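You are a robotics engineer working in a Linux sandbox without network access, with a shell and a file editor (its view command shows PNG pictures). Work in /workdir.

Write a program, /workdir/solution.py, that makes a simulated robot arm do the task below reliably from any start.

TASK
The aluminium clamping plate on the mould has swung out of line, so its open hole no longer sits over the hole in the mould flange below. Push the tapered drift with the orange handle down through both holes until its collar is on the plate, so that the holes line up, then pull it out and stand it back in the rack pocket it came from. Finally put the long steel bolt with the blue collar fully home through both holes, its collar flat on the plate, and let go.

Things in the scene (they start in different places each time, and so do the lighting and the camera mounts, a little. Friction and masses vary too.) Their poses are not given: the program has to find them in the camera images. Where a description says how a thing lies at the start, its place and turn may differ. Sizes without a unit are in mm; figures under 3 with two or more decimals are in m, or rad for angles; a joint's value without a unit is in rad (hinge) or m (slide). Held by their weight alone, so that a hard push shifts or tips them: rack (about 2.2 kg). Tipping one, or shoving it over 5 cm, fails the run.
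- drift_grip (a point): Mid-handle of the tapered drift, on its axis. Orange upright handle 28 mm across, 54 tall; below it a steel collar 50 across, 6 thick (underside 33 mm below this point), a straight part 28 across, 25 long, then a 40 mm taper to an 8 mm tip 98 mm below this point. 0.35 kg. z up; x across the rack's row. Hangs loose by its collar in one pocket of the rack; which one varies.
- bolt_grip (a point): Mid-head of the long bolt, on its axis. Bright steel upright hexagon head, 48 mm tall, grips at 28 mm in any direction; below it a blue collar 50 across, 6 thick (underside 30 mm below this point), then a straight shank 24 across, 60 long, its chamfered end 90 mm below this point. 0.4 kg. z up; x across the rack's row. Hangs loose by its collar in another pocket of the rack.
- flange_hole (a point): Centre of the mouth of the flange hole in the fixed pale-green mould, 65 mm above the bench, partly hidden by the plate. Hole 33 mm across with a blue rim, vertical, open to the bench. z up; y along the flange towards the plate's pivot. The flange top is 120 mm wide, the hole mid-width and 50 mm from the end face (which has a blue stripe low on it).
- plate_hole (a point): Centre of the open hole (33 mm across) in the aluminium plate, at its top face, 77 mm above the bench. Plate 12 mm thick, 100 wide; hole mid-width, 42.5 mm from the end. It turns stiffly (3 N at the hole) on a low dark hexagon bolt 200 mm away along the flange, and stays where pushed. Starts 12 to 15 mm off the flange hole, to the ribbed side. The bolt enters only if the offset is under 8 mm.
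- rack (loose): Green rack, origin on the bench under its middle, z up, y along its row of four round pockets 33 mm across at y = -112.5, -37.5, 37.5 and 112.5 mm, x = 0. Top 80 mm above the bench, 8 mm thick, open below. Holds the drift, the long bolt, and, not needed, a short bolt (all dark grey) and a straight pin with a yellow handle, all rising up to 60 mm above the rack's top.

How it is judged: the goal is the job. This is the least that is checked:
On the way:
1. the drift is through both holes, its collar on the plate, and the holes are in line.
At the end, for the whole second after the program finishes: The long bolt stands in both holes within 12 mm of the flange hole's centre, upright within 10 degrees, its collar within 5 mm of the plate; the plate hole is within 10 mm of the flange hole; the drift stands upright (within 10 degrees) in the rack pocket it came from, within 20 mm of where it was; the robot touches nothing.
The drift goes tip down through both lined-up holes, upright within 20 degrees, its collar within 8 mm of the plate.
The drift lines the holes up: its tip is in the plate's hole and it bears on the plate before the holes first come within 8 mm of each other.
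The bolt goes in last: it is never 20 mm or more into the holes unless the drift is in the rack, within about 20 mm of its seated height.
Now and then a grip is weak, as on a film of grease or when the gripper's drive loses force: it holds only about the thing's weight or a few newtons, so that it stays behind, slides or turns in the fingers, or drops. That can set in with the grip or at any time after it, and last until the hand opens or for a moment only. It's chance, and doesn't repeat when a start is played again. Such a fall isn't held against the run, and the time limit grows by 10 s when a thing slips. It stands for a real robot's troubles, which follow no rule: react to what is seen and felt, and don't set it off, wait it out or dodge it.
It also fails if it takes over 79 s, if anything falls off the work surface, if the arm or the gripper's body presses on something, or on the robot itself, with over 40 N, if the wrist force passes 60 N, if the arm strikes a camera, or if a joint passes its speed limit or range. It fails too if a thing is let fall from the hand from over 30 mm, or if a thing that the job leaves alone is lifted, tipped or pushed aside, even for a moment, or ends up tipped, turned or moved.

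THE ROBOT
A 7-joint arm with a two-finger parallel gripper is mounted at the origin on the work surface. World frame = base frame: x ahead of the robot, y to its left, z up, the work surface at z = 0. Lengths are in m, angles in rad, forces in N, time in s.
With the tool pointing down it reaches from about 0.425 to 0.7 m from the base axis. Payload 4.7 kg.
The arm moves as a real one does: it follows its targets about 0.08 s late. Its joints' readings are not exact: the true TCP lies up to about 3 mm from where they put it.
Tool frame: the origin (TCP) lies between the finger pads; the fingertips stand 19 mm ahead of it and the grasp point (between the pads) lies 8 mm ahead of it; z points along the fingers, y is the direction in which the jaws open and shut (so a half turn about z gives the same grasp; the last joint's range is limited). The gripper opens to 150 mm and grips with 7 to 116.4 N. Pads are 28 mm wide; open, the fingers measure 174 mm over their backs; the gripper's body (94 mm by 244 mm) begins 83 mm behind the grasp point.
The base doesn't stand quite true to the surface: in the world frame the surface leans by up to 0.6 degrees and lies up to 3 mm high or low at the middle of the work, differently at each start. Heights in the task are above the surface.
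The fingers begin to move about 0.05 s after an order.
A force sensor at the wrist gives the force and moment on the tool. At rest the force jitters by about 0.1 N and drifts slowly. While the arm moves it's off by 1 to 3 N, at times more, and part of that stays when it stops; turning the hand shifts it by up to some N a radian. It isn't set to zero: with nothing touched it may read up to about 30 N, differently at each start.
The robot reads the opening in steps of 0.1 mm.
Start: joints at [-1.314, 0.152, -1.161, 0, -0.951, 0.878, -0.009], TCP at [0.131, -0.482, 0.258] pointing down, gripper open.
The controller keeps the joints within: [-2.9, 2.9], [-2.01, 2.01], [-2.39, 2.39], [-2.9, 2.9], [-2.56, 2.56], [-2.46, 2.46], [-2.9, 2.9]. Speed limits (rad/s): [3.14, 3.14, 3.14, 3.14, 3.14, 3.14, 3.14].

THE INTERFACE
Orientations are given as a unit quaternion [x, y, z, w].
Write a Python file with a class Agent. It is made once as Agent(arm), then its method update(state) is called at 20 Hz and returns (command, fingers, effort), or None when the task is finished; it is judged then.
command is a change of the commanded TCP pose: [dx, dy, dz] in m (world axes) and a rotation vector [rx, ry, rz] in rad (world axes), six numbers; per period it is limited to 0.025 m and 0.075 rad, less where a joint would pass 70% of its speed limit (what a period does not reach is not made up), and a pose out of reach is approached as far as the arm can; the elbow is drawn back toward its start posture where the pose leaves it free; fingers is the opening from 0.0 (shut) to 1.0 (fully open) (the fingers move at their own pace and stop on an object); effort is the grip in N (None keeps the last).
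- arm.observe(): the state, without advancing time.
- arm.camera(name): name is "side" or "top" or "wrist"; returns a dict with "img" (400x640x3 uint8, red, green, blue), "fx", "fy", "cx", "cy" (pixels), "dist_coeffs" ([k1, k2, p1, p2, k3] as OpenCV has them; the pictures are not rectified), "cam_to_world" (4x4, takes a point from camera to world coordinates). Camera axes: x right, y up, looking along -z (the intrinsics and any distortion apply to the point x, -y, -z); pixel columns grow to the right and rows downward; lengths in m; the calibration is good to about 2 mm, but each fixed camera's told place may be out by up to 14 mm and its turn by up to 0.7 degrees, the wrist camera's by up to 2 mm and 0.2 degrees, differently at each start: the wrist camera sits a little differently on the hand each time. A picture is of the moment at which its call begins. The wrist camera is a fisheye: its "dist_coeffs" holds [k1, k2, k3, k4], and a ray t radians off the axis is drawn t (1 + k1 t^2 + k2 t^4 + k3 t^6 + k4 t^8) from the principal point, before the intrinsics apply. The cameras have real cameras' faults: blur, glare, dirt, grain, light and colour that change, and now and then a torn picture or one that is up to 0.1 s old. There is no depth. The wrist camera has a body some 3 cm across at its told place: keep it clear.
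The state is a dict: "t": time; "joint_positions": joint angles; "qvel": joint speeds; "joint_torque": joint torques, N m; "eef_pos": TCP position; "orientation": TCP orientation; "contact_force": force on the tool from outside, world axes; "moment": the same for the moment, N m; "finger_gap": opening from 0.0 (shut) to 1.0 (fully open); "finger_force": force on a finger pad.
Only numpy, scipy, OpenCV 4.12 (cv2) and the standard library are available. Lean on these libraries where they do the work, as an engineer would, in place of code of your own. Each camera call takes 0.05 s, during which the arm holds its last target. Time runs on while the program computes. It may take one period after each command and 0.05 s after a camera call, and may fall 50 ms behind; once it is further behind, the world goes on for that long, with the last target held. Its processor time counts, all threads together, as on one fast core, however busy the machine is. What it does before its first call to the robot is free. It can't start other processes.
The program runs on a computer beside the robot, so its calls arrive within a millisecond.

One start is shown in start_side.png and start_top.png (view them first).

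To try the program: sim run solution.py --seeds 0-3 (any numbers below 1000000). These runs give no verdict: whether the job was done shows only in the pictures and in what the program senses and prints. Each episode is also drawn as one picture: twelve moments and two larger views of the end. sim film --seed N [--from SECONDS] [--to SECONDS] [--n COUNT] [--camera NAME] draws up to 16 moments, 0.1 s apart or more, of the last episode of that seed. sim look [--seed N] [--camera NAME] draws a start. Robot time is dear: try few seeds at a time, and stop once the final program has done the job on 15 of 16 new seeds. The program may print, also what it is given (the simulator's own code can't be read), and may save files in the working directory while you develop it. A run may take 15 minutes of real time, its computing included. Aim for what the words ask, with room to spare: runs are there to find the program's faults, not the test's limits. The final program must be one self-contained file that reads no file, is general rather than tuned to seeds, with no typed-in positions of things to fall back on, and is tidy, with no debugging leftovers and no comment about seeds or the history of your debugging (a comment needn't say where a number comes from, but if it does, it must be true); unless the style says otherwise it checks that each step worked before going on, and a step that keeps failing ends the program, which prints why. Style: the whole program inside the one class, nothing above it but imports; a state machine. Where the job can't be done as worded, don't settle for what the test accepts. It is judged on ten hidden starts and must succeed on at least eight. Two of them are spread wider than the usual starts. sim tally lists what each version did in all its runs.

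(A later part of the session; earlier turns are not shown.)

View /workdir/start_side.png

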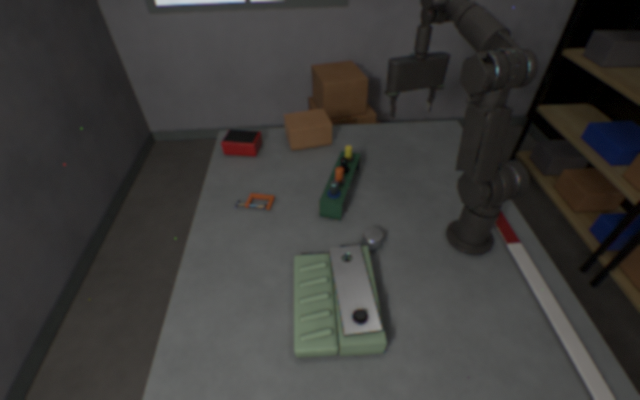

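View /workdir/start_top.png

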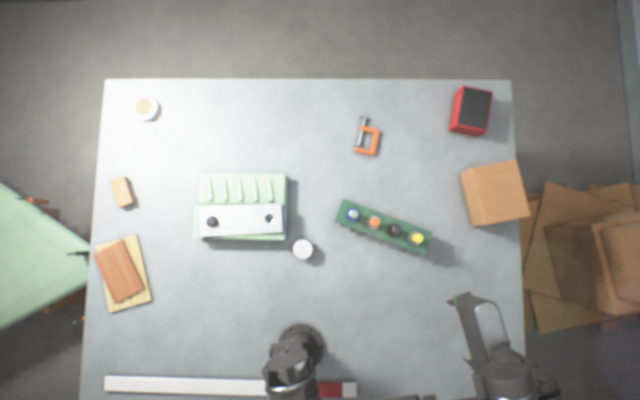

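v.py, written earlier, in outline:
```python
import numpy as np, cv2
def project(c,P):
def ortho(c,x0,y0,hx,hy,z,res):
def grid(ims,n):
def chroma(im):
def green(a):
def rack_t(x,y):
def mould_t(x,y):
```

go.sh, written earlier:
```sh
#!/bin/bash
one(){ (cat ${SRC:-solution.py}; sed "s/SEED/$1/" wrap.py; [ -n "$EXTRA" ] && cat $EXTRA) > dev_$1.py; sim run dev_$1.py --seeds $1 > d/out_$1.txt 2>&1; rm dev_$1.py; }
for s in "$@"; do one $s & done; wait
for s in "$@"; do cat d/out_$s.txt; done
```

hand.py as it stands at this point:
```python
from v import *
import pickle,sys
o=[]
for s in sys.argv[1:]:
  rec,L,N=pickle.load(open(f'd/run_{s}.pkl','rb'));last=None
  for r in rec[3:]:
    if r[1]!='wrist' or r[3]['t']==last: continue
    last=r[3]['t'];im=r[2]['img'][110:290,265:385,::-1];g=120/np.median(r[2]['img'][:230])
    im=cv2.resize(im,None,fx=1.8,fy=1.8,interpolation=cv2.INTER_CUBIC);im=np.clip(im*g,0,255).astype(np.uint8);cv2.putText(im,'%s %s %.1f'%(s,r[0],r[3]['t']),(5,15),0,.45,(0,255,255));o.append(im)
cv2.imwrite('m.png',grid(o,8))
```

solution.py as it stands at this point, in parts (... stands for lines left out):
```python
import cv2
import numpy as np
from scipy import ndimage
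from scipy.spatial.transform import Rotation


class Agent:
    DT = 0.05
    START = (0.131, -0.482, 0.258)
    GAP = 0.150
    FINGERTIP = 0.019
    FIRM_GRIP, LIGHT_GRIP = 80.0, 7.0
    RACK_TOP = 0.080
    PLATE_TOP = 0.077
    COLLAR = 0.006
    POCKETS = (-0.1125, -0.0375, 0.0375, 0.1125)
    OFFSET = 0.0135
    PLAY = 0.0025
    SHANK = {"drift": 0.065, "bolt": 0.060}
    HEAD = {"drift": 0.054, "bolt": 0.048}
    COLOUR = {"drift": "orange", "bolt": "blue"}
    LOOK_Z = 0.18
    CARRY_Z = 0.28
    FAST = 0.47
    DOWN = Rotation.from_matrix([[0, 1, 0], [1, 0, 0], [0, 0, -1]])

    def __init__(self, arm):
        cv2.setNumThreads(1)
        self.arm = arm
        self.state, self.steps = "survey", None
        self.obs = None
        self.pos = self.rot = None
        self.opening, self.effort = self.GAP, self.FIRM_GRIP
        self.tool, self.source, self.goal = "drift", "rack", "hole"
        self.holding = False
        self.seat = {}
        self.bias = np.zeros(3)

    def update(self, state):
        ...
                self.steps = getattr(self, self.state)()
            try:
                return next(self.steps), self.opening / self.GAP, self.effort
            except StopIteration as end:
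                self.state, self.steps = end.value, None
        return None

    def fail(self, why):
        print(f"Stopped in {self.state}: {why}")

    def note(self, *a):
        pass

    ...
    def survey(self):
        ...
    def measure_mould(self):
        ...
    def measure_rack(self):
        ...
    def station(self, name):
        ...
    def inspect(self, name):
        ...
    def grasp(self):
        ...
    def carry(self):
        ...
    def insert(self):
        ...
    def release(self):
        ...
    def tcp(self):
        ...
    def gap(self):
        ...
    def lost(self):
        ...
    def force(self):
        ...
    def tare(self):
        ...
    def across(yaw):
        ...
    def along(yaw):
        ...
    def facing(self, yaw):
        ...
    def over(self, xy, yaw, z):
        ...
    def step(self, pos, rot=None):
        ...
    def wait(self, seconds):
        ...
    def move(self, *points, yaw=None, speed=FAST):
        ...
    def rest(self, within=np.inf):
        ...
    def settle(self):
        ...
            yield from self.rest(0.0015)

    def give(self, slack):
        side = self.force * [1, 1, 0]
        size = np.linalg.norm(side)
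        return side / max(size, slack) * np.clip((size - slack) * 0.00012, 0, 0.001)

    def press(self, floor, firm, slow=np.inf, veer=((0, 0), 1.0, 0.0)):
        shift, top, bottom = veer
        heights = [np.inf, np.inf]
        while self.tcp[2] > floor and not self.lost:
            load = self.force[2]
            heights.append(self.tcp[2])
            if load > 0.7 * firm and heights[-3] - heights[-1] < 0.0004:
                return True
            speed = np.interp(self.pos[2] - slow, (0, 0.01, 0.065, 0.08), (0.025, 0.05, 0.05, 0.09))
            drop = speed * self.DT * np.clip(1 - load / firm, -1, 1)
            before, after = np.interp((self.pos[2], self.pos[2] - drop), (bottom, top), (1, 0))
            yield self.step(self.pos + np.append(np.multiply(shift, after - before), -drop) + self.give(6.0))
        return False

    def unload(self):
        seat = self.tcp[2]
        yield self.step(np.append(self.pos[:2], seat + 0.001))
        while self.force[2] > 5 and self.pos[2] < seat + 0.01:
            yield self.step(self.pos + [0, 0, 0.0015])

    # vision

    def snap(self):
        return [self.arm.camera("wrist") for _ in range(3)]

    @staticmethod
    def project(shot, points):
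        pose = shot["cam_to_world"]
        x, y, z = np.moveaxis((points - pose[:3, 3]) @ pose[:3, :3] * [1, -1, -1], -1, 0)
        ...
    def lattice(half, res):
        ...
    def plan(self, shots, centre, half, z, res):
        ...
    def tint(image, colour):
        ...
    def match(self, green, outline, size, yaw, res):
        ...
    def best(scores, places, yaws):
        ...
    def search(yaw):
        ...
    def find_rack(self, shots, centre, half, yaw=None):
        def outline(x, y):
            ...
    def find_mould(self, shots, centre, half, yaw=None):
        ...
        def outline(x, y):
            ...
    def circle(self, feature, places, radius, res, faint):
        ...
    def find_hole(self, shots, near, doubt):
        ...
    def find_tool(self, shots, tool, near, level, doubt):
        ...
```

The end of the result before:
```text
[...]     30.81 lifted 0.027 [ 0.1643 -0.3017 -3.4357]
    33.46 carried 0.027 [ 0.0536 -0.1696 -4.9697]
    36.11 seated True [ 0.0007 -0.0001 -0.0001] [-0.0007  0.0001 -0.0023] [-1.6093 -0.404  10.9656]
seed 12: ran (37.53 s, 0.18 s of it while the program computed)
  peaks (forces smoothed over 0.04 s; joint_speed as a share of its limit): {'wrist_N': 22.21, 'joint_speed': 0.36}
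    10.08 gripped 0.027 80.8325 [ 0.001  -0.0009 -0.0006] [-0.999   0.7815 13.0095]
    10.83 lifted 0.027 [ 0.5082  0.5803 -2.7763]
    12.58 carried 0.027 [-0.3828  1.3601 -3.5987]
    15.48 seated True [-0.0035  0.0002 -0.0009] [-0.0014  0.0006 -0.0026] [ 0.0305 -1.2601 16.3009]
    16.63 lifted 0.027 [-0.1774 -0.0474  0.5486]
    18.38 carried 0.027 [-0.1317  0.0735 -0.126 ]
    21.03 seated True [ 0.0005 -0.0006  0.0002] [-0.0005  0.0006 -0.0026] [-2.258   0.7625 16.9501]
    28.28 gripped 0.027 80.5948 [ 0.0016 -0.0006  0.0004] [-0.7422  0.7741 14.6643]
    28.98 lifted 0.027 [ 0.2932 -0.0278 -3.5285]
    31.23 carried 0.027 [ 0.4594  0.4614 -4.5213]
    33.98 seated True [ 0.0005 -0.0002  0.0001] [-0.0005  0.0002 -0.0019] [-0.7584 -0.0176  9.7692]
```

```bash
cd /workdir; cat > fin.py <<'E'
from solution import *
from v import grid
import pickle,sys
A=Agent(None);o=[]
for s in sys.argv[1:]:
    rec,L,N=pickle.load(open(f'd/run_{s}.pkl','rb'))
    c=[r for r in rec if r[1]=='wrist'][-1];sh=c[2];yaw=(Rotation.from_quat(c[3]['orientation'])*A.DOWN.inv()).as_rotvec()[2]
    ctr=sh['cam_to_world'][:2,3];y,x=np.mgrid[-.07:.04:.0004,-.08:.08:.0004]
    P=np.dstack([ctr-x[...,None]*A.across(yaw)+y[...,None]*A.along(yaw),x*0+.072])
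    im=cv2.remap(sh['img'],A.project(sh,P).astype(np.float32),None,cv2.INTER_CUBIC)[...,::-1]
    im=np.clip(im*(170/np.median(im)),0,255).astype(np.uint8);cv2.putText(im,s,(5,20),0,.7,(0,255,255),2);o.append(im)
cv2.imwrite('m.png',grid(o,4))
E
python3 fin.py 2 3 5 18 11 6 7 8 9 10 12
```

View /workdir/m.png

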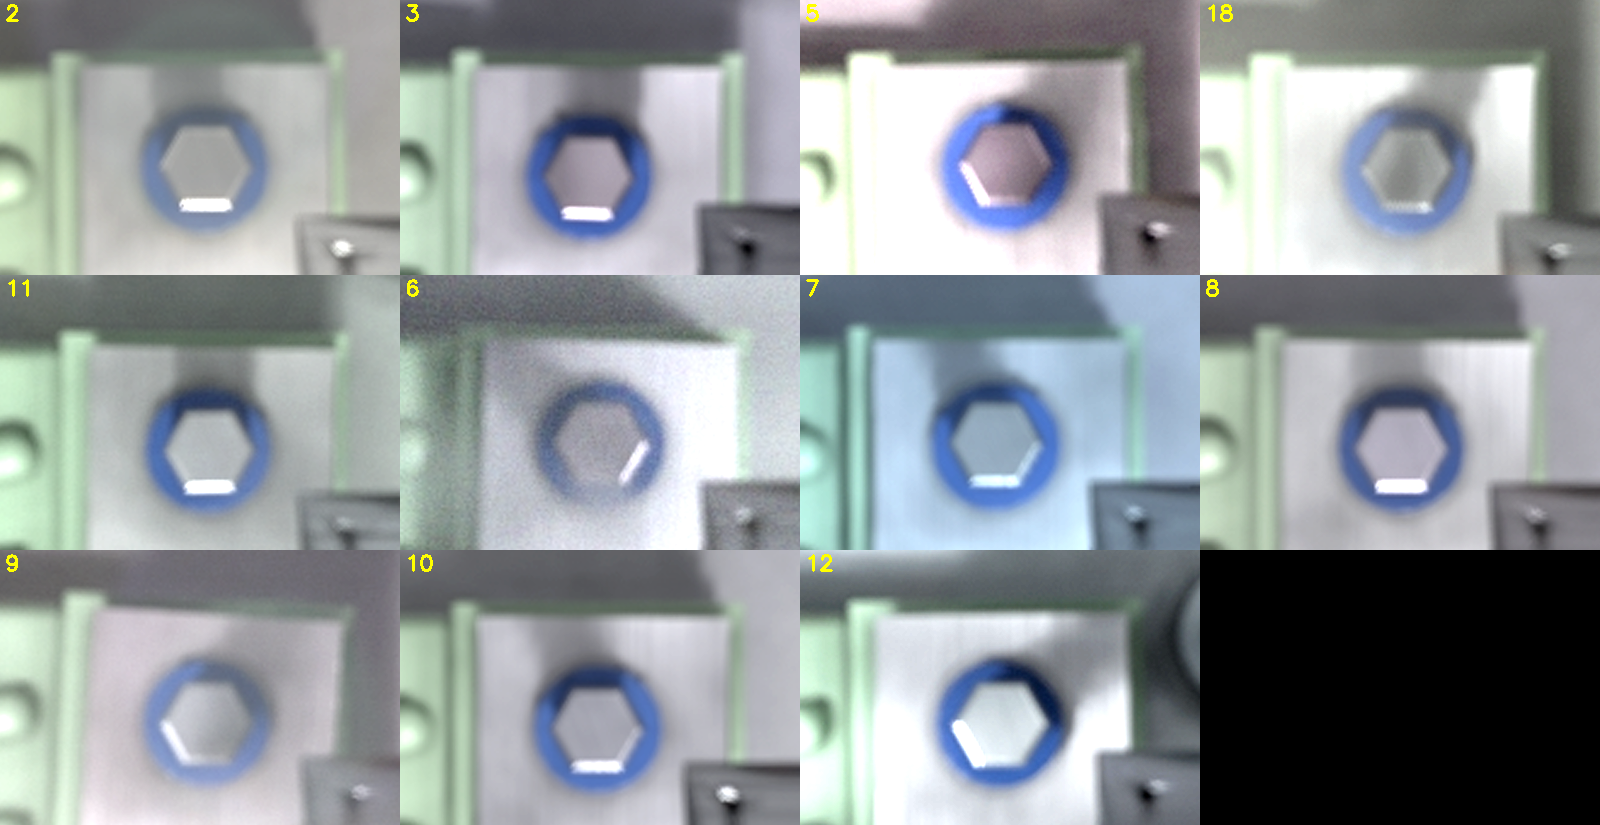

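```bash
cd /workdir; cat > fin2.py <<'E'
from solution import *
from v import grid
import pickle,sys
np.set_printoptions(precision=4,suppress=True,linewidth=170)
A=Agent(None);o=[]
for s in sys.argv[1:]:
    rec,L,N=pickle.load(open(f'd/run_{s}.pkl','rb'))
    W=[r for r in rec if r[1]=='wrist'];c=W[-1];yaw=(Rotation.from_quat(c[3]['orientation'])*A.DOWN.inv()).as_rotvec()[2]
    ctr=c[2]['cam_to_world'][:2,3];y,x=np.mgrid[-.07:.04:.0004,-.08:.08:.0004]
    I=[r for r in W if r[0]=='insert']
    for c in (W[5],I[0],I[-1],W[-1]):
      sh=c[2]
      P=np.dstack([ctr-x[...,None]*A.across(yaw)+y[...,None]*A.along(yaw),x*0+.075])
      im=cv2.remap(sh['img'],A.project(sh,P).astype(np.float32),None,cv2.INTER_CUBIC)[...,::-1]
      im=np.clip(im*(150/np.median(im[:,:200])),0,255).astype(np.uint8);cv2.putText(im,s,(5,20),0,.7,(0,255,255),2);im[::6,75]=im[::6,200]=im[::6,325]=(0,0,255);o.append(im)
cv2.imwrite('m.png',grid(o,4))
E
python3 fin2.py 2 11 8 10; python3 -c "
import pickle,numpy as np
np.set_printoptions(precision=4,suppress=True,linewidth=170)
rec,L,N=pickle.load(open('d/run_8.pkl','rb'))
for l in L:
  if 34.7<l[0]['t']<36.4 or 15<l[0]['t']<17.5: print('%.2f'%l[0]['t'],l[0]['eef_pos'],l[2],(l[0]['contact_force']-l[3]).round(1),round(l[0]['finger_gap']*150,1),l[0]['orientation'])
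"
```

View /workdir/m.png

```text
15.03 [0.656  0.1215 0.1425] [0.65   0.1209 0.1361] [3.9 0.2 2. ] 27.0 [0.6417 0.7669 0.0042 0.0036]
15.08 [0.6548 0.1213 0.1403] [0.6493 0.1208 0.1339] [3.9 0.3 1.5] 27.0 [0.6417 0.7669 0.0038 0.0032]
15.13 [0.6532 0.121  0.1377] [0.6486 0.1207 0.1316] [3.6 0.6 0.8] 27.0 [0.6417 0.7669 0.0028 0.0024]
15.18 [0.6518 0.1207 0.1351] [0.6478 0.1206 0.1291] [3.1 0.2 0.2] 27.0 [0.6417 0.7669 0.002  0.0017]
15.23 [0.6507 0.1205 0.1326] [0.6471 0.1204 0.1268] [ 2.9 -0.1  0.8] 27.0 [0.6417 0.7669 0.0015 0.0013]
15.28 [0.6496 0.1203 0.1301] [0.6463 0.1203 0.1244] [4.1 0.5 0.7] 27.0 [0.6417 0.7669 0.0012 0.0011]
15.33 [0.6486 0.1201 0.1276] [0.6458 0.1202 0.1221] [3.2 0.2 0.7] 27.0 [0.6418 0.7669 0.0009 0.0009]
15.38 [0.6477 0.1198 0.1252] [0.6458 0.1202 0.1197] [ 3.3 -0.   0.8] 27.0 [0.6418 0.7669 0.0006 0.0006]
15.43 [0.6468 0.1196 0.1227] [0.6458 0.1202 0.1173] [ 2.3 -0.3  0.1] 27.0 [0.6418 0.7668 0.0003 0.0003]
15.48 [0.6463 0.1195 0.1201] [0.6458 0.1202 0.1149] [2.8 0.5 0.8] 27.0 [0.6419 0.7668 0.     0.0001]
15.53 [0.6465 0.1195 0.1182] [0.6458 0.1202 0.1128] [3.8 0.7 1.2] 27.0 [0.6419 0.7668 0.0005 0.0005]
15.58 [0.6467 0.1195 0.1169] [0.6458 0.1202 0.1111] [3.8 0.7 2.3] 27.0 [0.6419 0.7668 0.001  0.0009]
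15.63 [0.647  0.1195 0.1153] [0.6458 0.1202 0.1095] [5.7 0.3 2.5] 27.0 [0.6419 0.7668 0.0015 0.0014]
15.68 [0.6473 0.1194 0.1139] [0.6459 0.1202 0.1081] [6.5 0.5 2.1] 27.0 [0.642  0.7667 0.002  0.0018]
15.73 [0.6475 0.1193 0.113 ] [0.6459 0.1202 0.1069] [ 5.8 -0.2  2.5] 27.0 [0.642  0.7667 0.0024 0.0021]
15.78 [0.6477 0.1193 0.112 ] [0.646  0.1202 0.1057] [ 6.4 -0.4  1.1] 27.0 [0.6421 0.7666 0.0027 0.0023]
15.83 [0.6478 0.1192 0.1108] [0.646  0.1202 0.1044] [ 6.2 -0.1  0.3] 27.0 [0.6421 0.7666 0.0029 0.0025]
15.88 [0.6478 0.1192 0.1099] [0.646  0.1202 0.1033] [6.4 0.  0.8] 27.0 [0.6421 0.7666 0.0031 0.0027]
15.93 [0.6479 0.1193 0.1093] [0.646  0.1202 0.1021] [5.9 0.4 0.9] 27.0 [0.6421 0.7666 0.0033 0.0028]
15.98 [0.6479 0.1193 0.1084] [0.646  0.1202 0.1009] [5.8 0.2 0.1] 27.0 [0.6421 0.7666 0.0035 0.0029]
16.03 [0.6479 0.1193 0.1075] [0.646  0.1202 0.0997] [5.5 0.1 1.1] 27.0 [0.6421 0.7666 0.0035 0.003 ]
16.08 [0.648  0.1193 0.1064] [0.646  0.1202 0.0985] [5.8 0.1 0.4] 27.0 [0.6421 0.7666 0.0036 0.003 ]
16.13 [0.648  0.1193 0.1051] [0.646  0.1202 0.0974] [5.8 0.5 0.6] 27.0 [0.6421 0.7666 0.0036 0.0031]
16.18 [0.648  0.1193 0.104 ] [0.646  0.1202 0.0962] [5.8 0.6 0.6] 27.0 [0.6421 0.7666 0.0036 0.0031]
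16.23 [0.648  0.1193 0.1028] [0.646  0.1202 0.095 ] [5.8 0.2 1. ] 27.0 [0.6421 0.7666 0.0036 0.0031]
16.28 [0.648  0.1193 0.1016] [0.646  0.1202 0.0938] [5.6 0.6 0.6] 27.0 [0.6421 0.7666 0.0036 0.0031]
16.33 [0.6481 0.1193 0.1005] [0.646  0.1202 0.0927] [6.1 0.5 1. ] 27.0 [0.6421 0.7666 0.0036 0.0031]
16.38 [0.6481 0.1193 0.0993] [0.646  0.1202 0.0923] [6.  0.3 8.7] 27.0 [0.6421 0.7666 0.0036 0.0031]
16.43 [0.6481 0.1193 0.0994] [0.646  0.1202 0.0918] [4.  0.3 7.3] 27.0 [0.6421 0.7666 0.0038 0.0032]
16.48 [0.6481 0.1193 0.0993] [0.6462 0.1202 0.0921] [3.5 0.6 9.6] 27.0 [0.642  0.7667 0.0038 0.0032]
16.53 [0.6481 0.1193 0.0993] [0.6467 0.1201 0.0931] [ 3.1  0.1 10.8] 27.0 [0.642  0.7667 0.0039 0.0033]
16.58 [0.6481 0.1193 0.0993] [0.6477 0.12   0.095 ] [ 3.   0.2 11. ] 27.0 [0.642  0.7667 0.0039 0.0033]
16.63 [0.6481 0.1193 0.0993] [0.6489 0.1199 0.0973] [ 2.4  0.1 15. ] 27.0 [0.642  0.7667 0.0038 0.0032]
16.68 [0.6482 0.1193 0.0993] [0.6499 0.1198 0.0992] [ 2.1 -0.1 13.4] 27.0 [0.6418 0.7669 0.0034 0.0029]
16.73 [0.6483 0.1194 0.0993] [0.6504 0.1198 0.1001] [2.8 0.5 7.3] 27.0 [0.6417 0.767  0.0024 0.0021]
16.78 [0.6484 0.1194 0.0993] [0.6505 0.1197 0.1003] [3.  0.9 2.9] 27.0 [0.6415 0.7671 0.0015 0.0012]
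16.83 [0.6485 0.1194 0.0993] [0.6505 0.1197 0.1003] [3.2 0.3 0. ] 27.0 [0.6414 0.7672 0.0007 0.0006]
16.88 [0.6486 0.1194 0.0993] [0.6505 0.1197 0.1007] [ 3.1  0.6 -0.2] 27.0 [0.6414 0.7672 0.0001 0.0001]
16.93 [0.6486 0.1194 0.0992] [0.6505 0.1197 0.102 ] [2.6 0.7 0.2] 27.0 [ 0.6414  0.7672 -0.0004 -0.0003]
16.98 [0.6487 0.1194 0.0993] [0.6505 0.1197 0.105 ] [ 2.4  0.3 -1. ] 27.0 [ 0.6414  0.7672 -0.0008 -0.0007]
17.03 [0.6487 0.1194 0.0998] [0.6505 0.1197 0.1097] [ 2.2 -0.  -1.9] 27.0 [ 0.6414  0.7672 -0.0012 -0.001 ]
17.08 [0.6488 0.1192 0.1017] [0.6505 0.1197 0.1153] [ 1.7  0.2 -1.7] 27.0 [ 0.6415  0.7671 -0.0015 -0.0013]
17.13 [0.6489 0.1191 0.1054] [0.6505 0.1197 0.1213] [ 1.8  0.7 -0.9] 27.0 [ 0.6416  0.7671 -0.0019 -0.0015]
17.18 [0.649  0.1191 0.11  ] [0.6505 0.1197 0.1273] [ 0.8  0.2 -0.3] 27.0 [ 0.6416  0.767  -0.0023 -0.0019]
17.23 [0.6488 0.119  0.1149] [0.6505 0.1197 0.1333] [-0.5 -0.7  0.5] 27.0 [ 0.6416  0.767  -0.003  -0.0025]
17.28 [0.6486 0.1189 0.12  ] [0.6505 0.1197 0.1392] [-0.2 -0.6 -0.3] 27.0 [ 0.6416  0.767  -0.0038 -0.0031]
17.33 [0.6488 0.1189 0.1255] [0.6505 0.1197 0.1446] [-0.2 -0.2 -1. ] 27.0 [ 0.6417  0.767  -0.0038 -0.0032]
17.38 [0.6492 0.119  0.1318] [0.6505 0.1197 0.1486] [ 0.1 -0.1 -0.3] 27.0 [ 0.6417  0.767  -0.0034 -0.0028]
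17.43 [0.6499 0.1191 0.1386] [0.6505 0.1197 0.1511] [ 0.9 -0.3  0.7] 27.0 [ 0.6417  0.767  -0.0023 -0.0019]
17.48 [0.6507 0.1192 0.1445] [0.6505 0.1197 0.1521] [ 0.  -1.7  0.2] 27.0 [ 0.6417  0.767  -0.0011 -0.0009]
34.73 [0.6508 0.1195 0.1062] [0.6505 0.1197 0.1035] [-0.2  0.6 -0. ] 27.0 [ 0.6417  0.7669  0.0001 -0.0003]
34.78 [0.6509 0.1195 0.1048] [0.6505 0.1197 0.1022] [ 0.1  0.7 -0.2] 27.0 [ 0.6418  0.7669  0.0002 -0.0002]
34.83 [0.6509 0.1195 0.1035] [0.6505 0.1197 0.101 ] [-0.2  0.9  0.2] 27.0 [ 0.6418  0.7669  0.0002 -0.0002]
34.88 [0.6509 0.1195 0.1023] [0.6505 0.1197 0.0997] [-0.2  0.7  0.1] 27.0 [ 0.6418  0.7669  0.0003 -0.0001]
34.93 [0.651  0.1195 0.1011] [0.6505 0.1197 0.0985] [-0.1  0.2 -0.6] 27.0 [ 0.6418  0.7669  0.0003 -0.0001]
34.98 [0.651  0.1195 0.0998] [0.6505 0.1197 0.0972] [ 0.   0.4 -0.5] 27.0 [ 0.6418  0.7669  0.0003 -0.0001]
35.03 [0.6509 0.1195 0.0992] [0.6505 0.1197 0.0962] [-0.1  0.8  2.6] 27.0 [ 0.6418  0.7669  0.0002 -0.0002]
35.08 [0.651  0.1194 0.0991] [0.6505 0.1197 0.0962] [-0.2 -0.1 11.2] 27.0 [ 0.6418  0.7669  0.0004 -0.    ]
35.13 [0.651  0.1195 0.0991] [0.6505 0.1197 0.1001] [-1.3 -0.2 13.3] 27.0 [0.6418 0.7669 0.0005 0.0001]
35.18 [0.651  0.1194 0.0991] [0.6505 0.1197 0.1016] [-1.5 -0.1 13.9] 27.0 [0.6418 0.7669 0.0005 0.0001]
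35.23 [0.651  0.1194 0.0991] [0.6505 0.1197 0.1031] [-1.4 -0.2 13.6] 27.0 [0.6418 0.7669 0.0005 0.0001]
35.28 [0.651  0.1194 0.0991] [0.6505 0.1197 0.1046] [-0.5  0.  12.8] 27.0 [0.6418 0.7669 0.0005 0.0001]
35.33 [0.651  0.1194 0.0991] [0.6505 0.1197 0.1061] [0.8 0.2 9.1] 27.0 [ 0.6418  0.7669  0.0004 -0.    ]
35.38 [0.651  0.1195 0.0992] [0.6505 0.1197 0.1061] [0.7 0.3 4.5] 27.0 [ 0.6418  0.7669  0.0003 -0.0001]
35.43 [0.651  0.1195 0.0992] [0.6505 0.1197 0.1061] [0.4 0.  1.4] 27.0 [ 0.6418  0.7669  0.0002 -0.0002]
35.48 [0.6506 0.1194 0.0996] [0.6505 0.1197 0.1061] [0.  0.4 2.5] 31.8 [ 0.6417  0.7669 -0.0002 -0.0005]
35.53 [0.6503 0.1194 0.1009] [0.6505 0.1197 0.1061] [0.2 0.2 3.6] 40.6 [ 0.6417  0.7669 -0.0005 -0.0008]
35.58 [0.6505 0.1194 0.1017] [0.6505 0.1197 0.1061] [0.6 0.2 3.3] 46.8 [ 0.6418  0.7669 -0.0004 -0.0007]
35.63 [0.6505 0.1194 0.1022] [0.6505 0.1197 0.1065] [0.  0.1 2.7] 48.9 [ 0.6418  0.7669 -0.0005 -0.0008]
35.68 [0.6504 0.1194 0.1027] [0.6505 0.1197 0.1081] [0.1 0.4 2.7] 49.7 [ 0.6417  0.7669 -0.0006 -0.0009]
35.73 [0.6505 0.1194 0.1033] [0.6505 0.1197 0.1118] [0.2 0.1 2.7] 49.9 [ 0.6418  0.7669 -0.0006 -0.0009]
35.78 [0.6503 0.1194 0.1044] [0.6505 0.1197 0.1181] [0.5 0.4 2.2] 49.9 [ 0.6417  0.7669 -0.001  -0.0012]
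35.83 [0.6498 0.1193 0.1066] [0.6505 0.1197 0.1265] [1.  0.1 1.2] 50.0 [ 0.6417  0.7669 -0.0018 -0.0019]
35.88 [0.6494 0.1192 0.1108] [0.6505 0.1197 0.1361] [ 1.6 -0.6  0.7] 50.0 [ 0.6418  0.7669 -0.0026 -0.0026]
35.93 [0.6492 0.1192 0.1181] [0.6505 0.1197 0.1459] [ 0.8 -0.4  0.3] 50.0 [ 0.6417  0.7669 -0.0029 -0.0028]
35.98 [0.6499 0.1193 0.1281] [0.6505 0.1197 0.1548] [1.4 0.  2.1] 50.0 [ 0.6417  0.7669 -0.002  -0.0021]
36.03 [0.651  0.1195 0.1391] [0.6505 0.1197 0.1618] [1.1 0.3 3.6] 50.0 [ 0.6417  0.7669 -0.0006 -0.0009]
36.08 [0.6517 0.1196 0.1493] [0.6505 0.1197 0.1666] [ 1.2 -0.5  4.9] 50.0 [ 0.6417  0.7669  0.0003 -0.0001]
36.13 [0.652  0.1197 0.1577] [0.6505 0.1197 0.169 ] [-0.3 -0.9  3.8] 50.0 [0.6417 0.7669 0.0009 0.0004]
36.18 [0.6522 0.1197 0.1639] [0.6505 0.1197 0.1699] [ 0.2 -0.2  5.1] 50.0 [0.6417 0.7669 0.0012 0.0007]
36.23 [0.652  0.1197 0.1675] [0.6505 0.1197 0.17  ] [ 0.3 -0.1  5.5] 50.0 [0.6417 0.7669 0.0012 0.0007]
36.28 [0.6516 0.1196 0.1689] [0.6505 0.1197 0.17  ] [0.2 0.1 4.2] 50.0 [0.6417 0.7669 0.0008 0.0003]
36.33 [0.6511 0.1195 0.1688] [0.6505 0.1198 0.1703] [0.  0.2 3.4] 50.0 [ 0.6417  0.7669  0.0001 -0.0003]
36.38 [0.6506 0.1194 0.1686] [0.6501 0.1205 0.1712] [0.1 0.1 2.4] 50.0 [ 0.6417  0.7669 -0.0005 -0.0008]
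```

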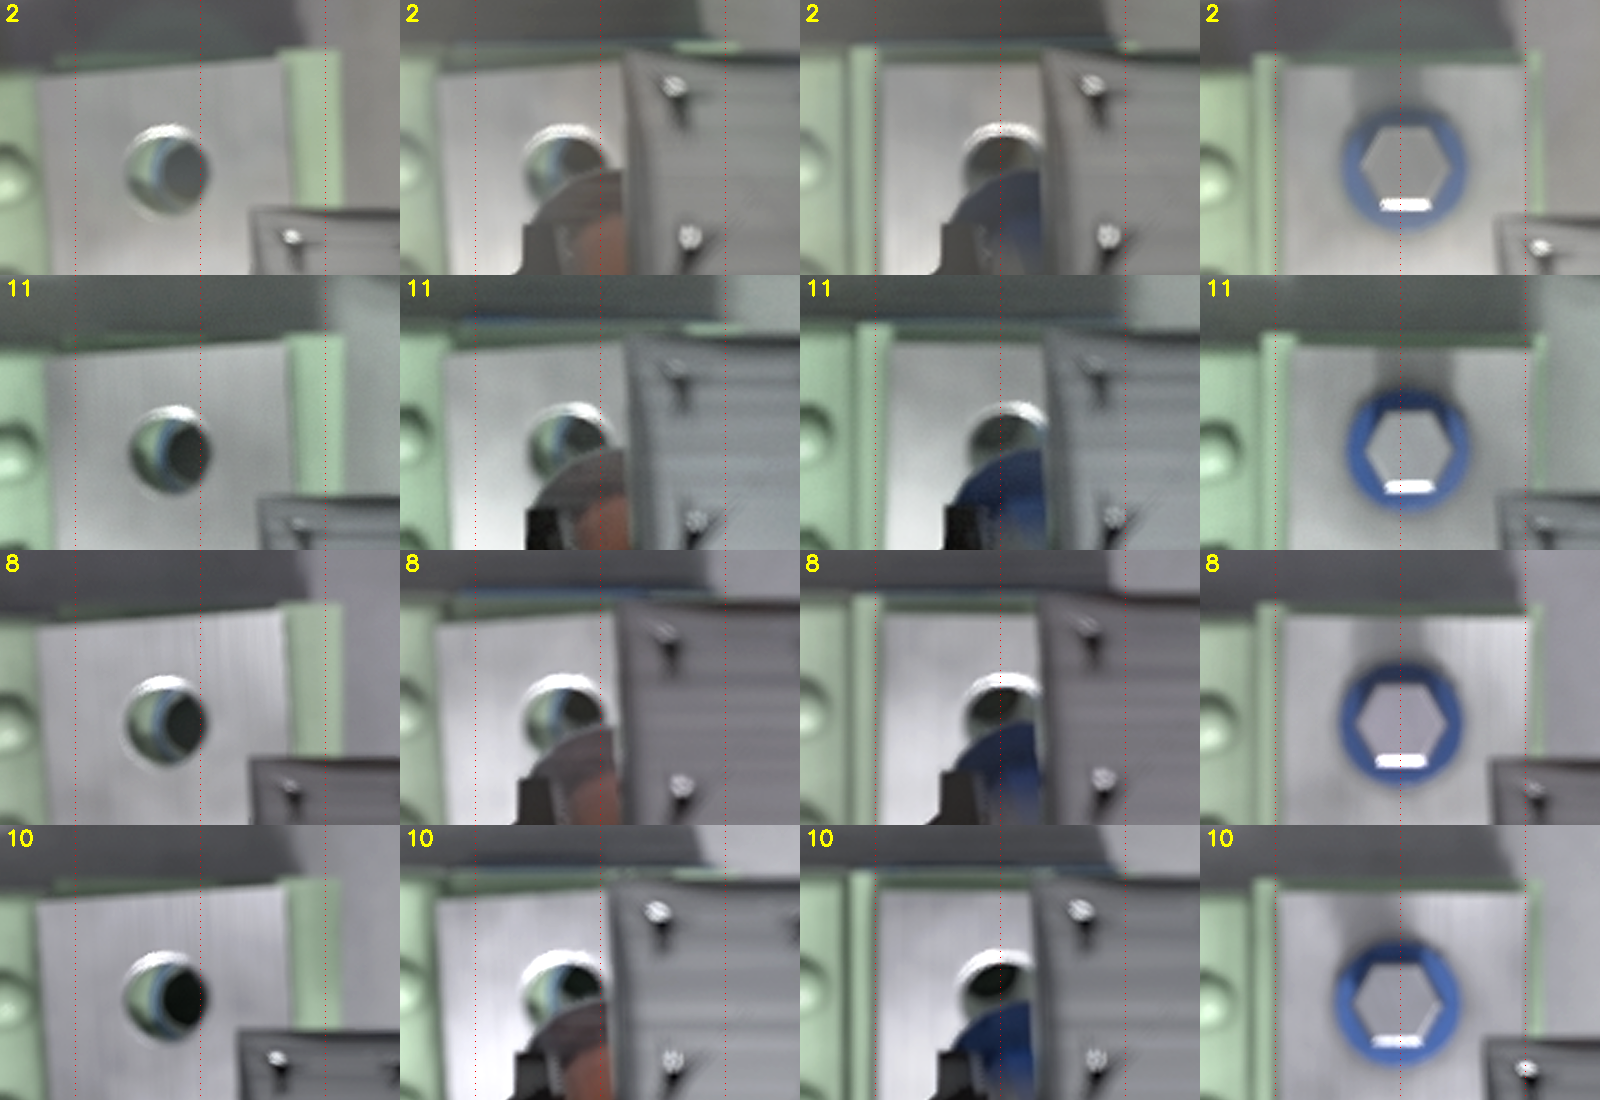

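```bash
cd /workdir; cp solution.py v2.py; python3 - <<'E'
s=open('solution.py').read()
a=s.index("    def fail(self");b=s.index("    # senses")
s=s[:a]+'''    def retry(self, state, why, limit=3):
        self.troubles[why] += 1
        if self.troubles[why] > limit:
            print(f"Giving up: {why}.")
            return None
        print(f"{why}; going on with {state}.")
        return state

    def note(self, *a):
        pass

    # states

    def survey(self):
        turn = Rotation.from_quat(self.obs["orientation"])
        self.pos, self.rot = np.array(self.START), self.facing((turn * self.DOWN.inv()).as_rotvec()[2])
        self.lens = turn.inv().apply(self.arm.camera("wrist")["cam_to_world"][:3, 3] - self.tcp)
        found = self.locate([[self.arm.camera(name)] for name in ("top", "side")])
        yield from self.wait(self.DT)
        return "measure_mould" if found else self.retry("scan", "The fixed cameras do not show the rack and the mould")

    def scan(self):
        views = []
        self.opening = self.GAP
        for bearing in (-0.2, 0.3, 0.75):
            yield from self.move([*self.pos[:2], 0.34], [*0.58 * self.across(bearing), 0.34], yaw=0.0)
            yield from self.rest()
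            views.append(self.snap())
        found = self.locate(views)
        return "measure_mould" if found else self.retry("scan", "The rack and the mould were not found", 1)

    def measure_mould(self):
        yaw = self.mould_yaw
        swing = self.OFFSET * self.across(yaw)
        yield from self.move(self.over(self.hole + 0.02 * self.along(yaw), yaw, 0.21), yaw=yaw)
        yield from self.wait(0.1)
        score, plate = self.find_hole(self.snap(), self.hole + swing, 0.05)
        self.note("plate", score, plate)
        yield from self.move(self.over(plate, yaw, 0.17), speed=0.15)
        yield from self.rest()
        score, plate = self.find_hole(self.snap(), plate, 0.012)
        self.note("plate", score, plate)
        if score < 0.35:
            return self.retry("scan", "The plate's hole was not found", 2)
        self.hole = plate - swing
        return "measure_rack"

    def measure_rack(self):
        yaw = self.rack_yaw
        middle = self.rack + 0.02 * (self.along(yaw) - self.across(yaw))
        yield from self.move([*self.pos[:2], 0.22], self.over(middle, yaw, 0.29), yaw=yaw)
        yield from self.wait(0.1)
        shots = self.snap()
        score, self.rack, self.rack_yaw = self.find_rack(shots, self.rack, 0.22, yaw)
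        self.note("rack", score, self.rack, self.rack_yaw)
        if score < 0.55:
            return self.retry("scan", "The rack is not where it seemed to be", 2)
        pockets = [self.rack + y * self.along(self.rack_yaw) for y in self.POCKETS]
        for tool in self.SHANK:
            found = [self.find_tool(shots, tool, pocket, self.RACK_TOP, 0.012) for pocket in pockets]
            self.note(tool, np.array([f[:2] for f in found]).T.ravel())
            edge, colour, self.pocket[tool] = max(found, key=lambda f: f[0] * f[1])
            if edge * colour < 0.03:
                return self.retry("measure_rack", f"The {tool} was not found in the rack")
        return "sight"

    def sight(self):
        self.spot = yield from self.inspect(self.source, self.LOOK_Z)
        return "grasp" if self.spot is not None else self.retry("recover", f"The {self.tool} is not in the {self.source}")

    def grasp(self):
        seat = self.seat_height(self.source)
        raised = self.pos[2] - self.LOOK_Z
        self.opening = 0.040
        yield from self.move([*self.spot, self.pos[2] - 0.008], speed=0.2)
        yield from self.settle()
        self.tare()
        yield from self.move([*self.spot, seat + raised + 0.014], speed=0.12)
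        touched = yield from self.press(seat - 0.016, 7.0, seat + 0.014)
        self.note("touch", touched, self.tcp - [*self.spot, seat], self.force)
        yield self.step(np.append(self.pos[:2], self.tcp[2]))
        self.opening, self.effort = 0.0, self.FIRM_GRIP
        yield from self.wait(0.3)
        self.note("gripped", self.gap, self.obs["finger_force"], self.tcp - [*self.spot, seat], self.force)
        if not touched or abs(self.gap - self.HANDLE) > 0.003:
            yield from self.let_go()
            return self.retry("recover", f"The fingers missed the {self.tool}")
        if self.tcp[2] < seat + 0.014:
            self.seat[self.source] = self.tcp[2]
        if self.source == "rack":
            self.pocket[self.tool] = self.spot
        self.holding = True
        return "carry"

    def carry(self):
        xy, yaw, _ = self.station(self.goal)
        xy = xy + self.lead(0.0)
        yield from self.move([*self.pos[:2], self.pos[2] + self.SHANK[self.tool]], speed=0.12)
        self.note("lifted", self.gap, self.obs["finger_force"], self.force)
        yield from self.move([*self.pos[:2], self.CARRY_Z], [*xy, self.CARRY_Z], [*xy, self.HOVER_Z], yaw=yaw, speed=0.38)
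        self.note("carried", self.gap, self.obs["finger_force"], self.force)
        return self.retry("recover", f"The {self.tool} slipped from the fingers") if self.lost else "insert"

    def insert(self):
        xy, yaw, _ = self.station(self.goal)
        seat = self.seat_height(self.goal)
        mouth = seat + self.SHANK[self.tool]
        yield from self.settle()
        self.tare()
        self.note("hover", self.gap, self.obs["finger_force"])
        stopped = yield from self.press(seat - 0.016, 12.0, seat + 0.006, lambda z: self.lead(mouth - z))
        self.note("seated", stopped, self.tcp - [*xy, seat], self.pos - self.tcp, self.force)
        slid = stopped and (0.004 if self.goal in self.seat else 0.008) < self.tcp[2] - seat < 0.042
        if slid:
            self.effort = self.LIGHT_GRIP
            stopped = yield from self.press(seat - 0.016, 30.0, seat + 0.04, lambda z: self.lead(mouth - z))
            self.effort = self.FIRM_GRIP
            self.note("reseated", stopped, self.tcp - [*xy, seat], self.pos - self.tcp, self.force)
        if self.lost or not stopped:
            return self.retry("recover", f"The {self.tool} slipped from the fingers")
        if self.tcp[2] - seat > (0.005 if self.goal in self.seat else 0.012):
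            return self.retry("back_off", f"The {self.tool} does not go into the {self.goal}", len(self.PROBES) - 1)
        self.seat[self.goal], self.probe = self.tcp[2], 0
        if not self.lining_up:
            return "release"
        self.hole = xy + ((self.tcp[:2] - xy) @ self.across(yaw) + self.PLAY) * self.across(yaw)
        yield from self.move([*self.hole, self.tcp[2] + 0.001], speed=0.1)
        self.source, self.goal = "hole", "rack"
        if slid:
            yield from self.let_go()
            return "sight"
        return "carry"

    def back_off(self):
        self.probe = (self.probe + 1) % len(self.PROBES)
        xy = self.station(self.goal)[0] + self.lead(0.0)
        z = max(self.HOVER_Z, self.tcp[2] + 0.025)
        yield from self.move([*self.pos[:2], z], [*xy, z], speed=0.12)
        return "insert"

    def release(self):
        yield from self.let_go()
        seen = yield from self.inspect(self.goal, self.LOOK_Z)
        if seen is None or np.linalg.norm(seen - self.station(self.goal)[0]) > 0.009:
            return self.retry("recover", f"The {self.tool} does not stand in the {self.goal}")
        if self.tool == "drift":
            self.tool, self.source, self.goal = "bolt", "rack", "hole"
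            return "sight"
        print("Done: the holes are in line, the drift is back in its pocket and the bolt is home.")
        return None

    def recover(self):
        self.holding, self.probe = False, 0
        for name in sorted(("rack", "hole"), key=lambda n: np.linalg.norm(self.station(n)[0] - self.pos[:2])):
            self.spot = yield from self.inspect(name, self.LOOK_Z + 0.045)
            if self.spot is not None:
                self.source = name
                return "grasp"
            self.arm.camera("top"), self.arm.camera("side")
        return self.retry("x", "lying", 0)

    # the job's geometry

    @property
    def lining_up(self):
        return (self.tool, self.goal) == ("drift", "hole")

    def station(self, name):
        if name == "hole":
            return self.hole, self.mould_yaw, self.PLATE_TOP
        return self.pocket[self.tool], self.rack_yaw, self.RACK_TOP

    def seat_height(self, name):
        if name in self.seat:
            return self.seat[name]
        return self.seat.get("rack", self.RACK_TOP + self.COLLAR + self.FINGERTIP) + self.station(name)[2] - self.RACK_TOP

    def lead(self, depth):
        yaw = self.station(self.goal)[1]
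        aside = np.interp(depth, (0, 0.022, 0.048, 0.06), (0.0085, 0, 0, -0.0045)) if self.lining_up else 0.0
        return aside * self.across(yaw) + np.interp(depth, (0.015, 0.05), (self.PROBES[self.probe], 0)) * self.along(yaw)

    # shared actions

    def inspect(self, name, z):
        xy, yaw, level = self.station(name)
        self.opening = 0.1
        target = self.over(xy, yaw, z)
        yield from self.move([*self.pos[:2], max(self.pos[2], z)], target, yaw=yaw, speed=0.35)
        for _ in range(2):
            yield from self.rest()
            edge, colour, seen = self.find_tool(self.snap(), self.tool, xy, level, 0.015)
            self.note("tool", edge, colour, seen, seen - xy)
            if edge > 0.6 and colour > 0.07:
                return seen
        return None

    def let_go(self):
        height = self.tcp[2]
        yield self.step(np.append(self.pos[:2], height + 0.001))
        while self.force[2] > 5 and self.pos[2] < height + 0.01:
            yield self.step(self.pos + [0, 0, 0.0015])
        self.opening, self.holding = 0.05, False
        yield from self.wait(0.25)
        yield from self.move([*self.pos[:2], height + 0.068], speed=0.2)

'''+s[b:]
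a=s.index("    def press(self");b=s.index("    # vision")
s=s[:a]+'''    def press(self, floor, firm, slow, lead=lambda z: np.zeros(2)):
        heights = [self.tcp[2]] * 2
        while self.tcp[2] > floor and self.pos[2] > self.tcp[2] - 0.03 and not self.lost:
            load = self.force[2]
            heights.append(self.tcp[2])
            if load > 0.7 * firm and heights[-3] - heights[-1] < 0.0004:
                return True
            speed = np.interp(self.pos[2] - slow, (0, 0.01, 0.065, 0.08), (0.025, 0.05, 0.05, 0.09))
            drop = speed * self.DT * np.clip(1 - load / firm, -1, 1)
            yield self.step(self.pos + np.append(lead(heights[-1]) - lead(heights[-2]), -drop) + self.give(6.0))
        return False

'''+s[b:]
s=s.replace('''    def snap(self):
''','''    def locate(self, views):
        racks = [self.find_rack(shots, *self.WORK_AREA) for shots in views]
        rack_score, self.rack, self.rack_yaw = max(racks, key=lambda found: found[0])
        moulds = [(*self.find_mould(shots, *self.WORK_AREA), shots) for shots in views]
        _, hole, yaw, shots = max(moulds, key=lambda found: found[0])
        mould_score, self.hole, self.mould_yaw = self.find_mould(shots, hole + 0.1 * self.along(yaw), 0.24, yaw)
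        self.note("locate", rack_score, self.rack, self.rack_yaw, mould_score, self.hole, self.mould_yaw)
        return rack_score > 0.55 and mould_score > 0.35

    def snap(self):
''')
s=s.replace('''    LOOK_Z = 0.18
''','''    HANDLE = 0.0275
    PROBES = (0.0, 0.008, -0.008, 0.016, -0.016)
    WORK_AREA = ((0.55, 0.0), (0.38, 0.62))
    LOOK_Z = 0.18
    HOVER_Z = 0.21
''')
s=s.replace("        self.seat = {}\n","        self.seat, self.pocket = {}, {}\n        self.probe = 0\n        self.troubles = Counter()\n").replace("import cv2\n","from collections import Counter\n\nimport cv2\n",1)
open('solution.py','w').write(s)
E
cat > fault.py <<'E'

_Log = Agent
_FAULTS = FAULTS
class Agent(_Log):
    # (tool, goal, state, delay after the state starts, ticks open)
    def update(s, st):
        out = super().update(st)
        if out is None: return None
        if not hasattr(s, '_f'): s._f, s._key, s._open = list(_FAULTS), None, 0
        key = (s.tool, s.goal, s.state)
        if key != s._key: s._key, s._t0 = key, st['t']
        if s._f and s._f[0][:3] == key and st['t'] - s._t0 >= s._f[0][3]:
            f = s._f.pop(0); s._open, s._w = f[4], f[5]; s.note('FAULT', f, st['eef_pos'])
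        if s._open > 0:
            s._open -= 1
            return out[0], s._w / 150, out[2]
        return out
E
cat > gof.sh <<'E'
#!/bin/bash
sed "s/= FAULTS/= $2/" fault.py > d/f_$1.py; EXTRA=d/f_$1.py ./go.sh $1
E
chmod +x gof.sh
./gof.sh 13 "[('drift','hole','carry',0.0,18,30),('drift','rack','carry',0.1,18,30),('bolt','hole','carry',2.0,1,29)]" > o1 &
./gof.sh 14 "[('drift','hole','carry',2.0,2,28.5),('bolt','hole','carry',2.2,8,32)]" > o2 &
./gof.sh 15 "[('drift','hole','carry',2.2,8,32)]" > o3 & wait; cat o1 o2 o3 | cut -c1-150
```

```text
seed 13: ran (54.08 s, 0.18 s of it while the program computed)
  peaks (forces smoothed over 0.04 s; joint_speed as a share of its limit): {'wrist_N': 21.74, 'joint_speed': 0.27}
  printed:
     0.00 locate 0.8911311 [ 0.538 -0.222] -0.6632 0.858252 [0.6545 0.2009] -0.1309
     3.58 plate 0.7269 [0.6549 0.1921]
     5.03 plate 0.724 [0.6554 0.1916]
     6.93 rack 0.92939115 [ 0.526 -0.228] -0.6632
     6.93 drift [ 0.665   0.8849  0.431   0.7983  0.1466  0.5369 -0.0634 -0.0101]
     6.93 bolt [ 0.417   0.4234  0.7802  0.8247 -0.0556 -0.0531  0.0731  0.3785]
     8.43 tool 0.9167 0.5524145 [ 0.5034 -0.2551] [0. 0.]
     9.68 settle [-0.0008 -0.0002  0.0005]
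    11.28 touch True [ 0.0004 -0.0005 -0.0022] [-2.6588  1.2801 14.2369]
    11.63 gripped 0.027 80.4771 [ 0.0023 -0.0015 -0.0018] [ 0.7057 -0.7186 13.9023]
    11.63 FAULT ('drift', 'hole', 'carry', 0.0, 18, 30) [ 0.5057 -0.2566  0.1032]
    12.48 lifted 0.03 0.0 [0.0621 0.2249 0.3396]
    13.18 carried 0.0005 0.0 [-0.3135 -0.2418 -0.4533]
    The drift slipped from the fingers; going on with recover.
    14.08 tool 0.9131 0.545304 [ 0.5024 -0.2541] [-0.001  0.001]
    15.33 settle [-0.0001  0.0003  0.0003]
    17.83 touch True [ 0.0003 -0.0005 -0.0003] [-0.4341  0.088  10.3391]
    18.18 gripped 0.027 80.7523 [ 0.0011 -0.0008 -0.    ] [ 0.6933 -0.7362 13.31  ]
    19.03 lifted 0.027 80.4403 [ 0.301  -0.6093 -3.1841]
    21.53 carried 0.027 80.3938 [-0.2045 -0.4533 -4.1949]
    22.13 settle [-0.0001  0.0003  0.0004]
    22.13 hover 0.027 80.4125
    24.33 seated True [-0.0009 -0.0018  0.0002] [-0.0036  0.0024  0.0017] [4.4975 1.0354 9.5775]
    24.83 FAULT ('drift', 'rack', 'carry', 0.1, 18, 30) [0.6415 0.1916 0.1002]
    25.58 lifted 0.03 0.0 [-0.4394 -0.0893  3.7536]
    26.38 carried 0.0005 0.0 [-0.5379  0.4225  3.2514]
    The drift slipped from the fingers; going on with recover.
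    27.28 tool 0.9059 0.5732441 [0.6399 0.1911] [-0.004 -0.002]
    28.63 settle [ 0.     -0.0008  0.0007]
    31.18 touch True [ 0.0004 -0.0005 -0.0003] [-0.2037 -0.1905  6.3212]
    31.53 gripped 0.027 80.4287 [ 0.0018 -0.0005 -0.    ] [ 0.9461 -0.5807  9.4792]
    32.38 lifted 0.027 80.5253 [ 0.5213 -0.1846 -2.7526]
    34.88 carried 0.027 80.5167 [ 0.6983 -0.192  -4.2039]
    35.18 settle [-0.0004  0.0003 -0.0007]
    35.18 hover 0.027 80.5329
    37.43 seated True [ 0.0007 -0.0004  0.    ] [-0.0007  0.0004 -0.0028] [-1.5995  0.7034 13.9041]
    39.68 tool 0.9177 0.5467448 [ 0.5024 -0.2526] [0.     0.0015]
    40.98 tool 0.9251 0.41936895 [ 0.5958 -0.1373] [-0.0015 -0.0005]
    42.28 settle [-0.0008 -0.0012  0.0004]
    43.83 touch True [ 0.0003 -0.0005 -0.0007] [-0.5967  0.4267  9.0041]
    44.18 gripped 0.027 80.7219 [ 0.0017 -0.0009 -0.0004] [ 0.6377 -0.3776 12.5336]
    44.98 lifted 0.027 81.0824 [-0.053  -0.1701 -3.9412]
    46.18 FAULT ('bolt', 'hole', 'carry', 2.0, 1, 29) [0.6422 0.0265 0.2848]
    47.03 carried 0.027 79.9961 [-0.358  -0.3485 -4.9276]
    47.43 settle [ 0.     -0.0004 -0.    ]
    47.43 hover 0.027 79.9962
    49.43 seated True [ 0.0003 -0.0003  0.0075] [-0.0003  0.0003 -0.0035] [ 0.5934 -0.8903 12.5985]
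    50.48 reseated True [ 0.0008 -0.0002 -0.0001] [-0.0008  0.0002 -0.0067] [-3.2088 -0.6861 21.7402]
    52.63 tool 0.854 0.41238093 [0.6419 0.1926] [-0.002  -0.0005]
    Done: the holes are in line, the drift is back in its pocket and the bolt is home.
seed 13 drawn, picture: /workdir/pics/film_21_13.png
1 run
seed 14: ran (53.79 s, 0.19 s of it while the program computed)
  peaks (forces smoothed over 0.04 s; joint_speed as a share of its limit): {'wrist_N': 21.22, 'joint_speed': 0.27}
  printed:
     0.00 locate 0.856555 [ 0.586 -0.288] 0.3142 0.8541503 [0.6319 0.0864] 0.2182
     3.09 plate 0.6988 [0.6531 0.0793]
     4.34 plate 0.6947 [0.6531 0.0793]
     6.14 rack 0.90663254 [ 0.586 -0.297] 0.3142
     6.14 drift [ 0.606   0.6778  0.9019  0.7506 -0.0874  0.1239  0.5264 -0.0763]
     6.14 bolt [0.5698 0.3021 0.7314 0.7869 0.0468 0.0115 0.0277 0.3568]
     7.54 tool 0.9141 0.5176752 [ 0.5734 -0.2593] [-0.0005  0.0005]
     8.79 settle [-0.0001  0.0004  0.0012]
    10.34 touch True [ 0.0005 -0.0001 -0.0013] [-0.5017  0.0659 10.2638]
    10.69 gripped 0.027 80.6293 [ 0.0018  0.0003 -0.0012] [-0.8302 -0.2243 10.9692]
    11.54 lifted 0.027 80.7893 [-0.2749 -0.3999 -3.1145]
    12.69 FAULT ('drift', 'hole', 'carry', 2.0, 2, 28.5) [ 0.6324 -0.0952  0.2848]
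    13.59 carried 0.027 79.9918 [ 0.1184 -0.1316 -4.409 ]
    14.64 settle [-0.0001  0.0008  0.0002]
    14.64 hover 0.027 79.9917
    16.44 seated True [ 0.0016 -0.0006  0.0272] [-0.0016  0.0006 -0.0056] [ 0.9861 -1.5482 21.1669]
    16.44 reseated True [ 0.0016 -0.0006  0.0272] [-0.0016  0.0006 -0.0056] [ 0.9861 -1.5482 21.1669]
    The drift does not go into the hole; going on with back_off.
    18.74 settle [-0.0012  0.0044  0.0002]
    19.94 hover 0.027 79.9919
    21.89 seated True [0.0007 0.0009 0.0276] [-0.001  -0.0043 -0.0068] [ 0.6469 -3.9653 11.5038]
    24.89 reseated True [ 0.0001  0.0033 -0.0007] [-0.0042 -0.0106 -0.0085] [ 0.0027  0.6499 21.4123]
    27.54 tool 0.9044 0.5468266 [0.6396 0.0766] [-0.0035 -0.0005]
    28.59 settle [-0.0001 -0.0013  0.0003]
    30.19 touch True [-0.0008  0.0041 -0.0004] [-1.0722  0.5951 10.1647]
    30.54 gripped 0.027 80.347 [ 0.0004  0.0043 -0.0003] [-0.6629  0.6972 10.14  ]
    31.39 lifted 0.027 80.4465 [ 0.0126  0.7795 -2.8213]
    33.44 carried 0.027 80.4298 [ 0.0187  2.2173 -4.2478]
    34.59 settle [ 0.0006 -0.0038 -0.0002]
    34.59 hover 0.027 80.4496
    36.89 seated True [-0.0008  0.0037  0.0001] [ 0.0008 -0.0037 -0.0029] [-1.2617  0.6589 10.5016]
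    39.19 tool 0.9155 0.51264817 [ 0.5729 -0.2598] [-0.0005 -0.0005]
    40.19 tool 0.9158 0.404299 [ 0.5507 -0.188 ] [-0.001 -0.001]
    42.24 settle [ 0.0002 -0.0058  0.0003]
    44.54 touch True [-0.0005 -0.0016 -0.0004] [-0.7123  0.6261 11.718 ]
    44.89 gripped 0.027 80.2782 [ 0.0014 -0.0011 -0.0003] [-0.4638  0.9303 11.6929]
    45.69 lifted 0.027 80.833 [ 0.5596  0.2265 -3.736 ]
    47.09 FAULT ('bolt', 'hole', 'carry', 2.2, 8, 32) [0.6372 0.037  0.2819]
    47.59 carried 0.0272 0.0 [ 0.0565  0.177  -0.0007]
    48.74 settle [ 0.0006  0.0017 -0.0002]
    48.74 hover 0.0005 0.0
    48.74 seated False [-0.0006 -0.0017  0.1104] [ 0.0006  0.0017 -0.0002] [0. 0. 0.]
    The bolt slipped from the fingers; going on with recover.
    49.84 tool 0.0671 0.046135858 [0.6551 0.0621] [ 0.012 -0.015]
    50.19 tool 0.0695 0.036674984 [0.6581 0.0921] [0.015 0.015]
    51.94 tool 0.1941 -0.123469695 [ 0.5417 -0.194 ] [-0.009 -0.006]
    52.24 tool 0.2122 -0.12999563 [ 0.5612 -0.1875] [0.0105 0.0005]
    Giving up: lying.
seed 14 drawn, picture: /workdir/pics/film_22_14.png
1 run
seed 15: ran (21.54 s, 0.19 s of it while the program computed)
  peaks (forces smoothed over 0.04 s; joint_speed as a share of its limit): {'wrist_N': 15.79, 'joint_speed': 0.32}
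  printed:
     0.00 locate 0.85542303 [ 0.46  -0.312] -0.5934 0.85955286 [0.5258 0.1997] -0.2269
     3.34 plate 0.7406 [0.5474 0.1842]
     4.74 plate 0.7629 [0.5474 0.1832]
     6.84 rack 0.88544023 [ 0.463 -0.321] -0.6196
     6.84 drift [ 0.7525  0.4906  0.4174  0.7921  0.5448  0.0574 -0.0894  0.0211]
     6.84 bolt [ 0.5112  0.2873  0.6931  0.6839 -0.0078 -0.0139  0.0642  0.3305]
     8.54 tool 0.9051 0.520176 [ 0.3972 -0.4121] [-0.003  -0.0065]
     9.84 settle [-0.0005  0.0003  0.0006]
    11.64 touch True [ 0.0003 -0.0004 -0.0072] [-0.3854 -0.0109 12.0427]
    11.99 gripped 0.027 82.0032 [ 0.0006 -0.001  -0.007 ] [ 0.0081 -1.2124 13.1284]
    12.84 lifted 0.027 81.7325 [ 0.0889 -0.3627 -3.4515]
    14.19 FAULT ('drift', 'hole', 'carry', 2.2, 8, 32) [ 0.5327 -0.2111  0.2849]
    15.24 carried 0.0005 0.0 [-0.1409  0.0292 -0.222 ]
    The drift slipped from the fingers; going on with recover.
    16.34 tool 0.2273 0.049596567 [0.5293 0.1867] [-0.005   0.0005]
    16.64 tool 0.2258 0.04184667 [0.5293 0.1887] [-0.005   0.0025]
    19.69 tool 0.6994 -0.07131517 [ 0.3967 -0.4126] [-0.0005 -0.0005]
    19.99 tool 0.6924 -0.07489042 [ 0.3967 -0.4131] [-0.0005 -0.001 ]
    Giving up: lying.
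seed 15 drawn, picture: /workdir/pics/film_23_15.png
1 run
```

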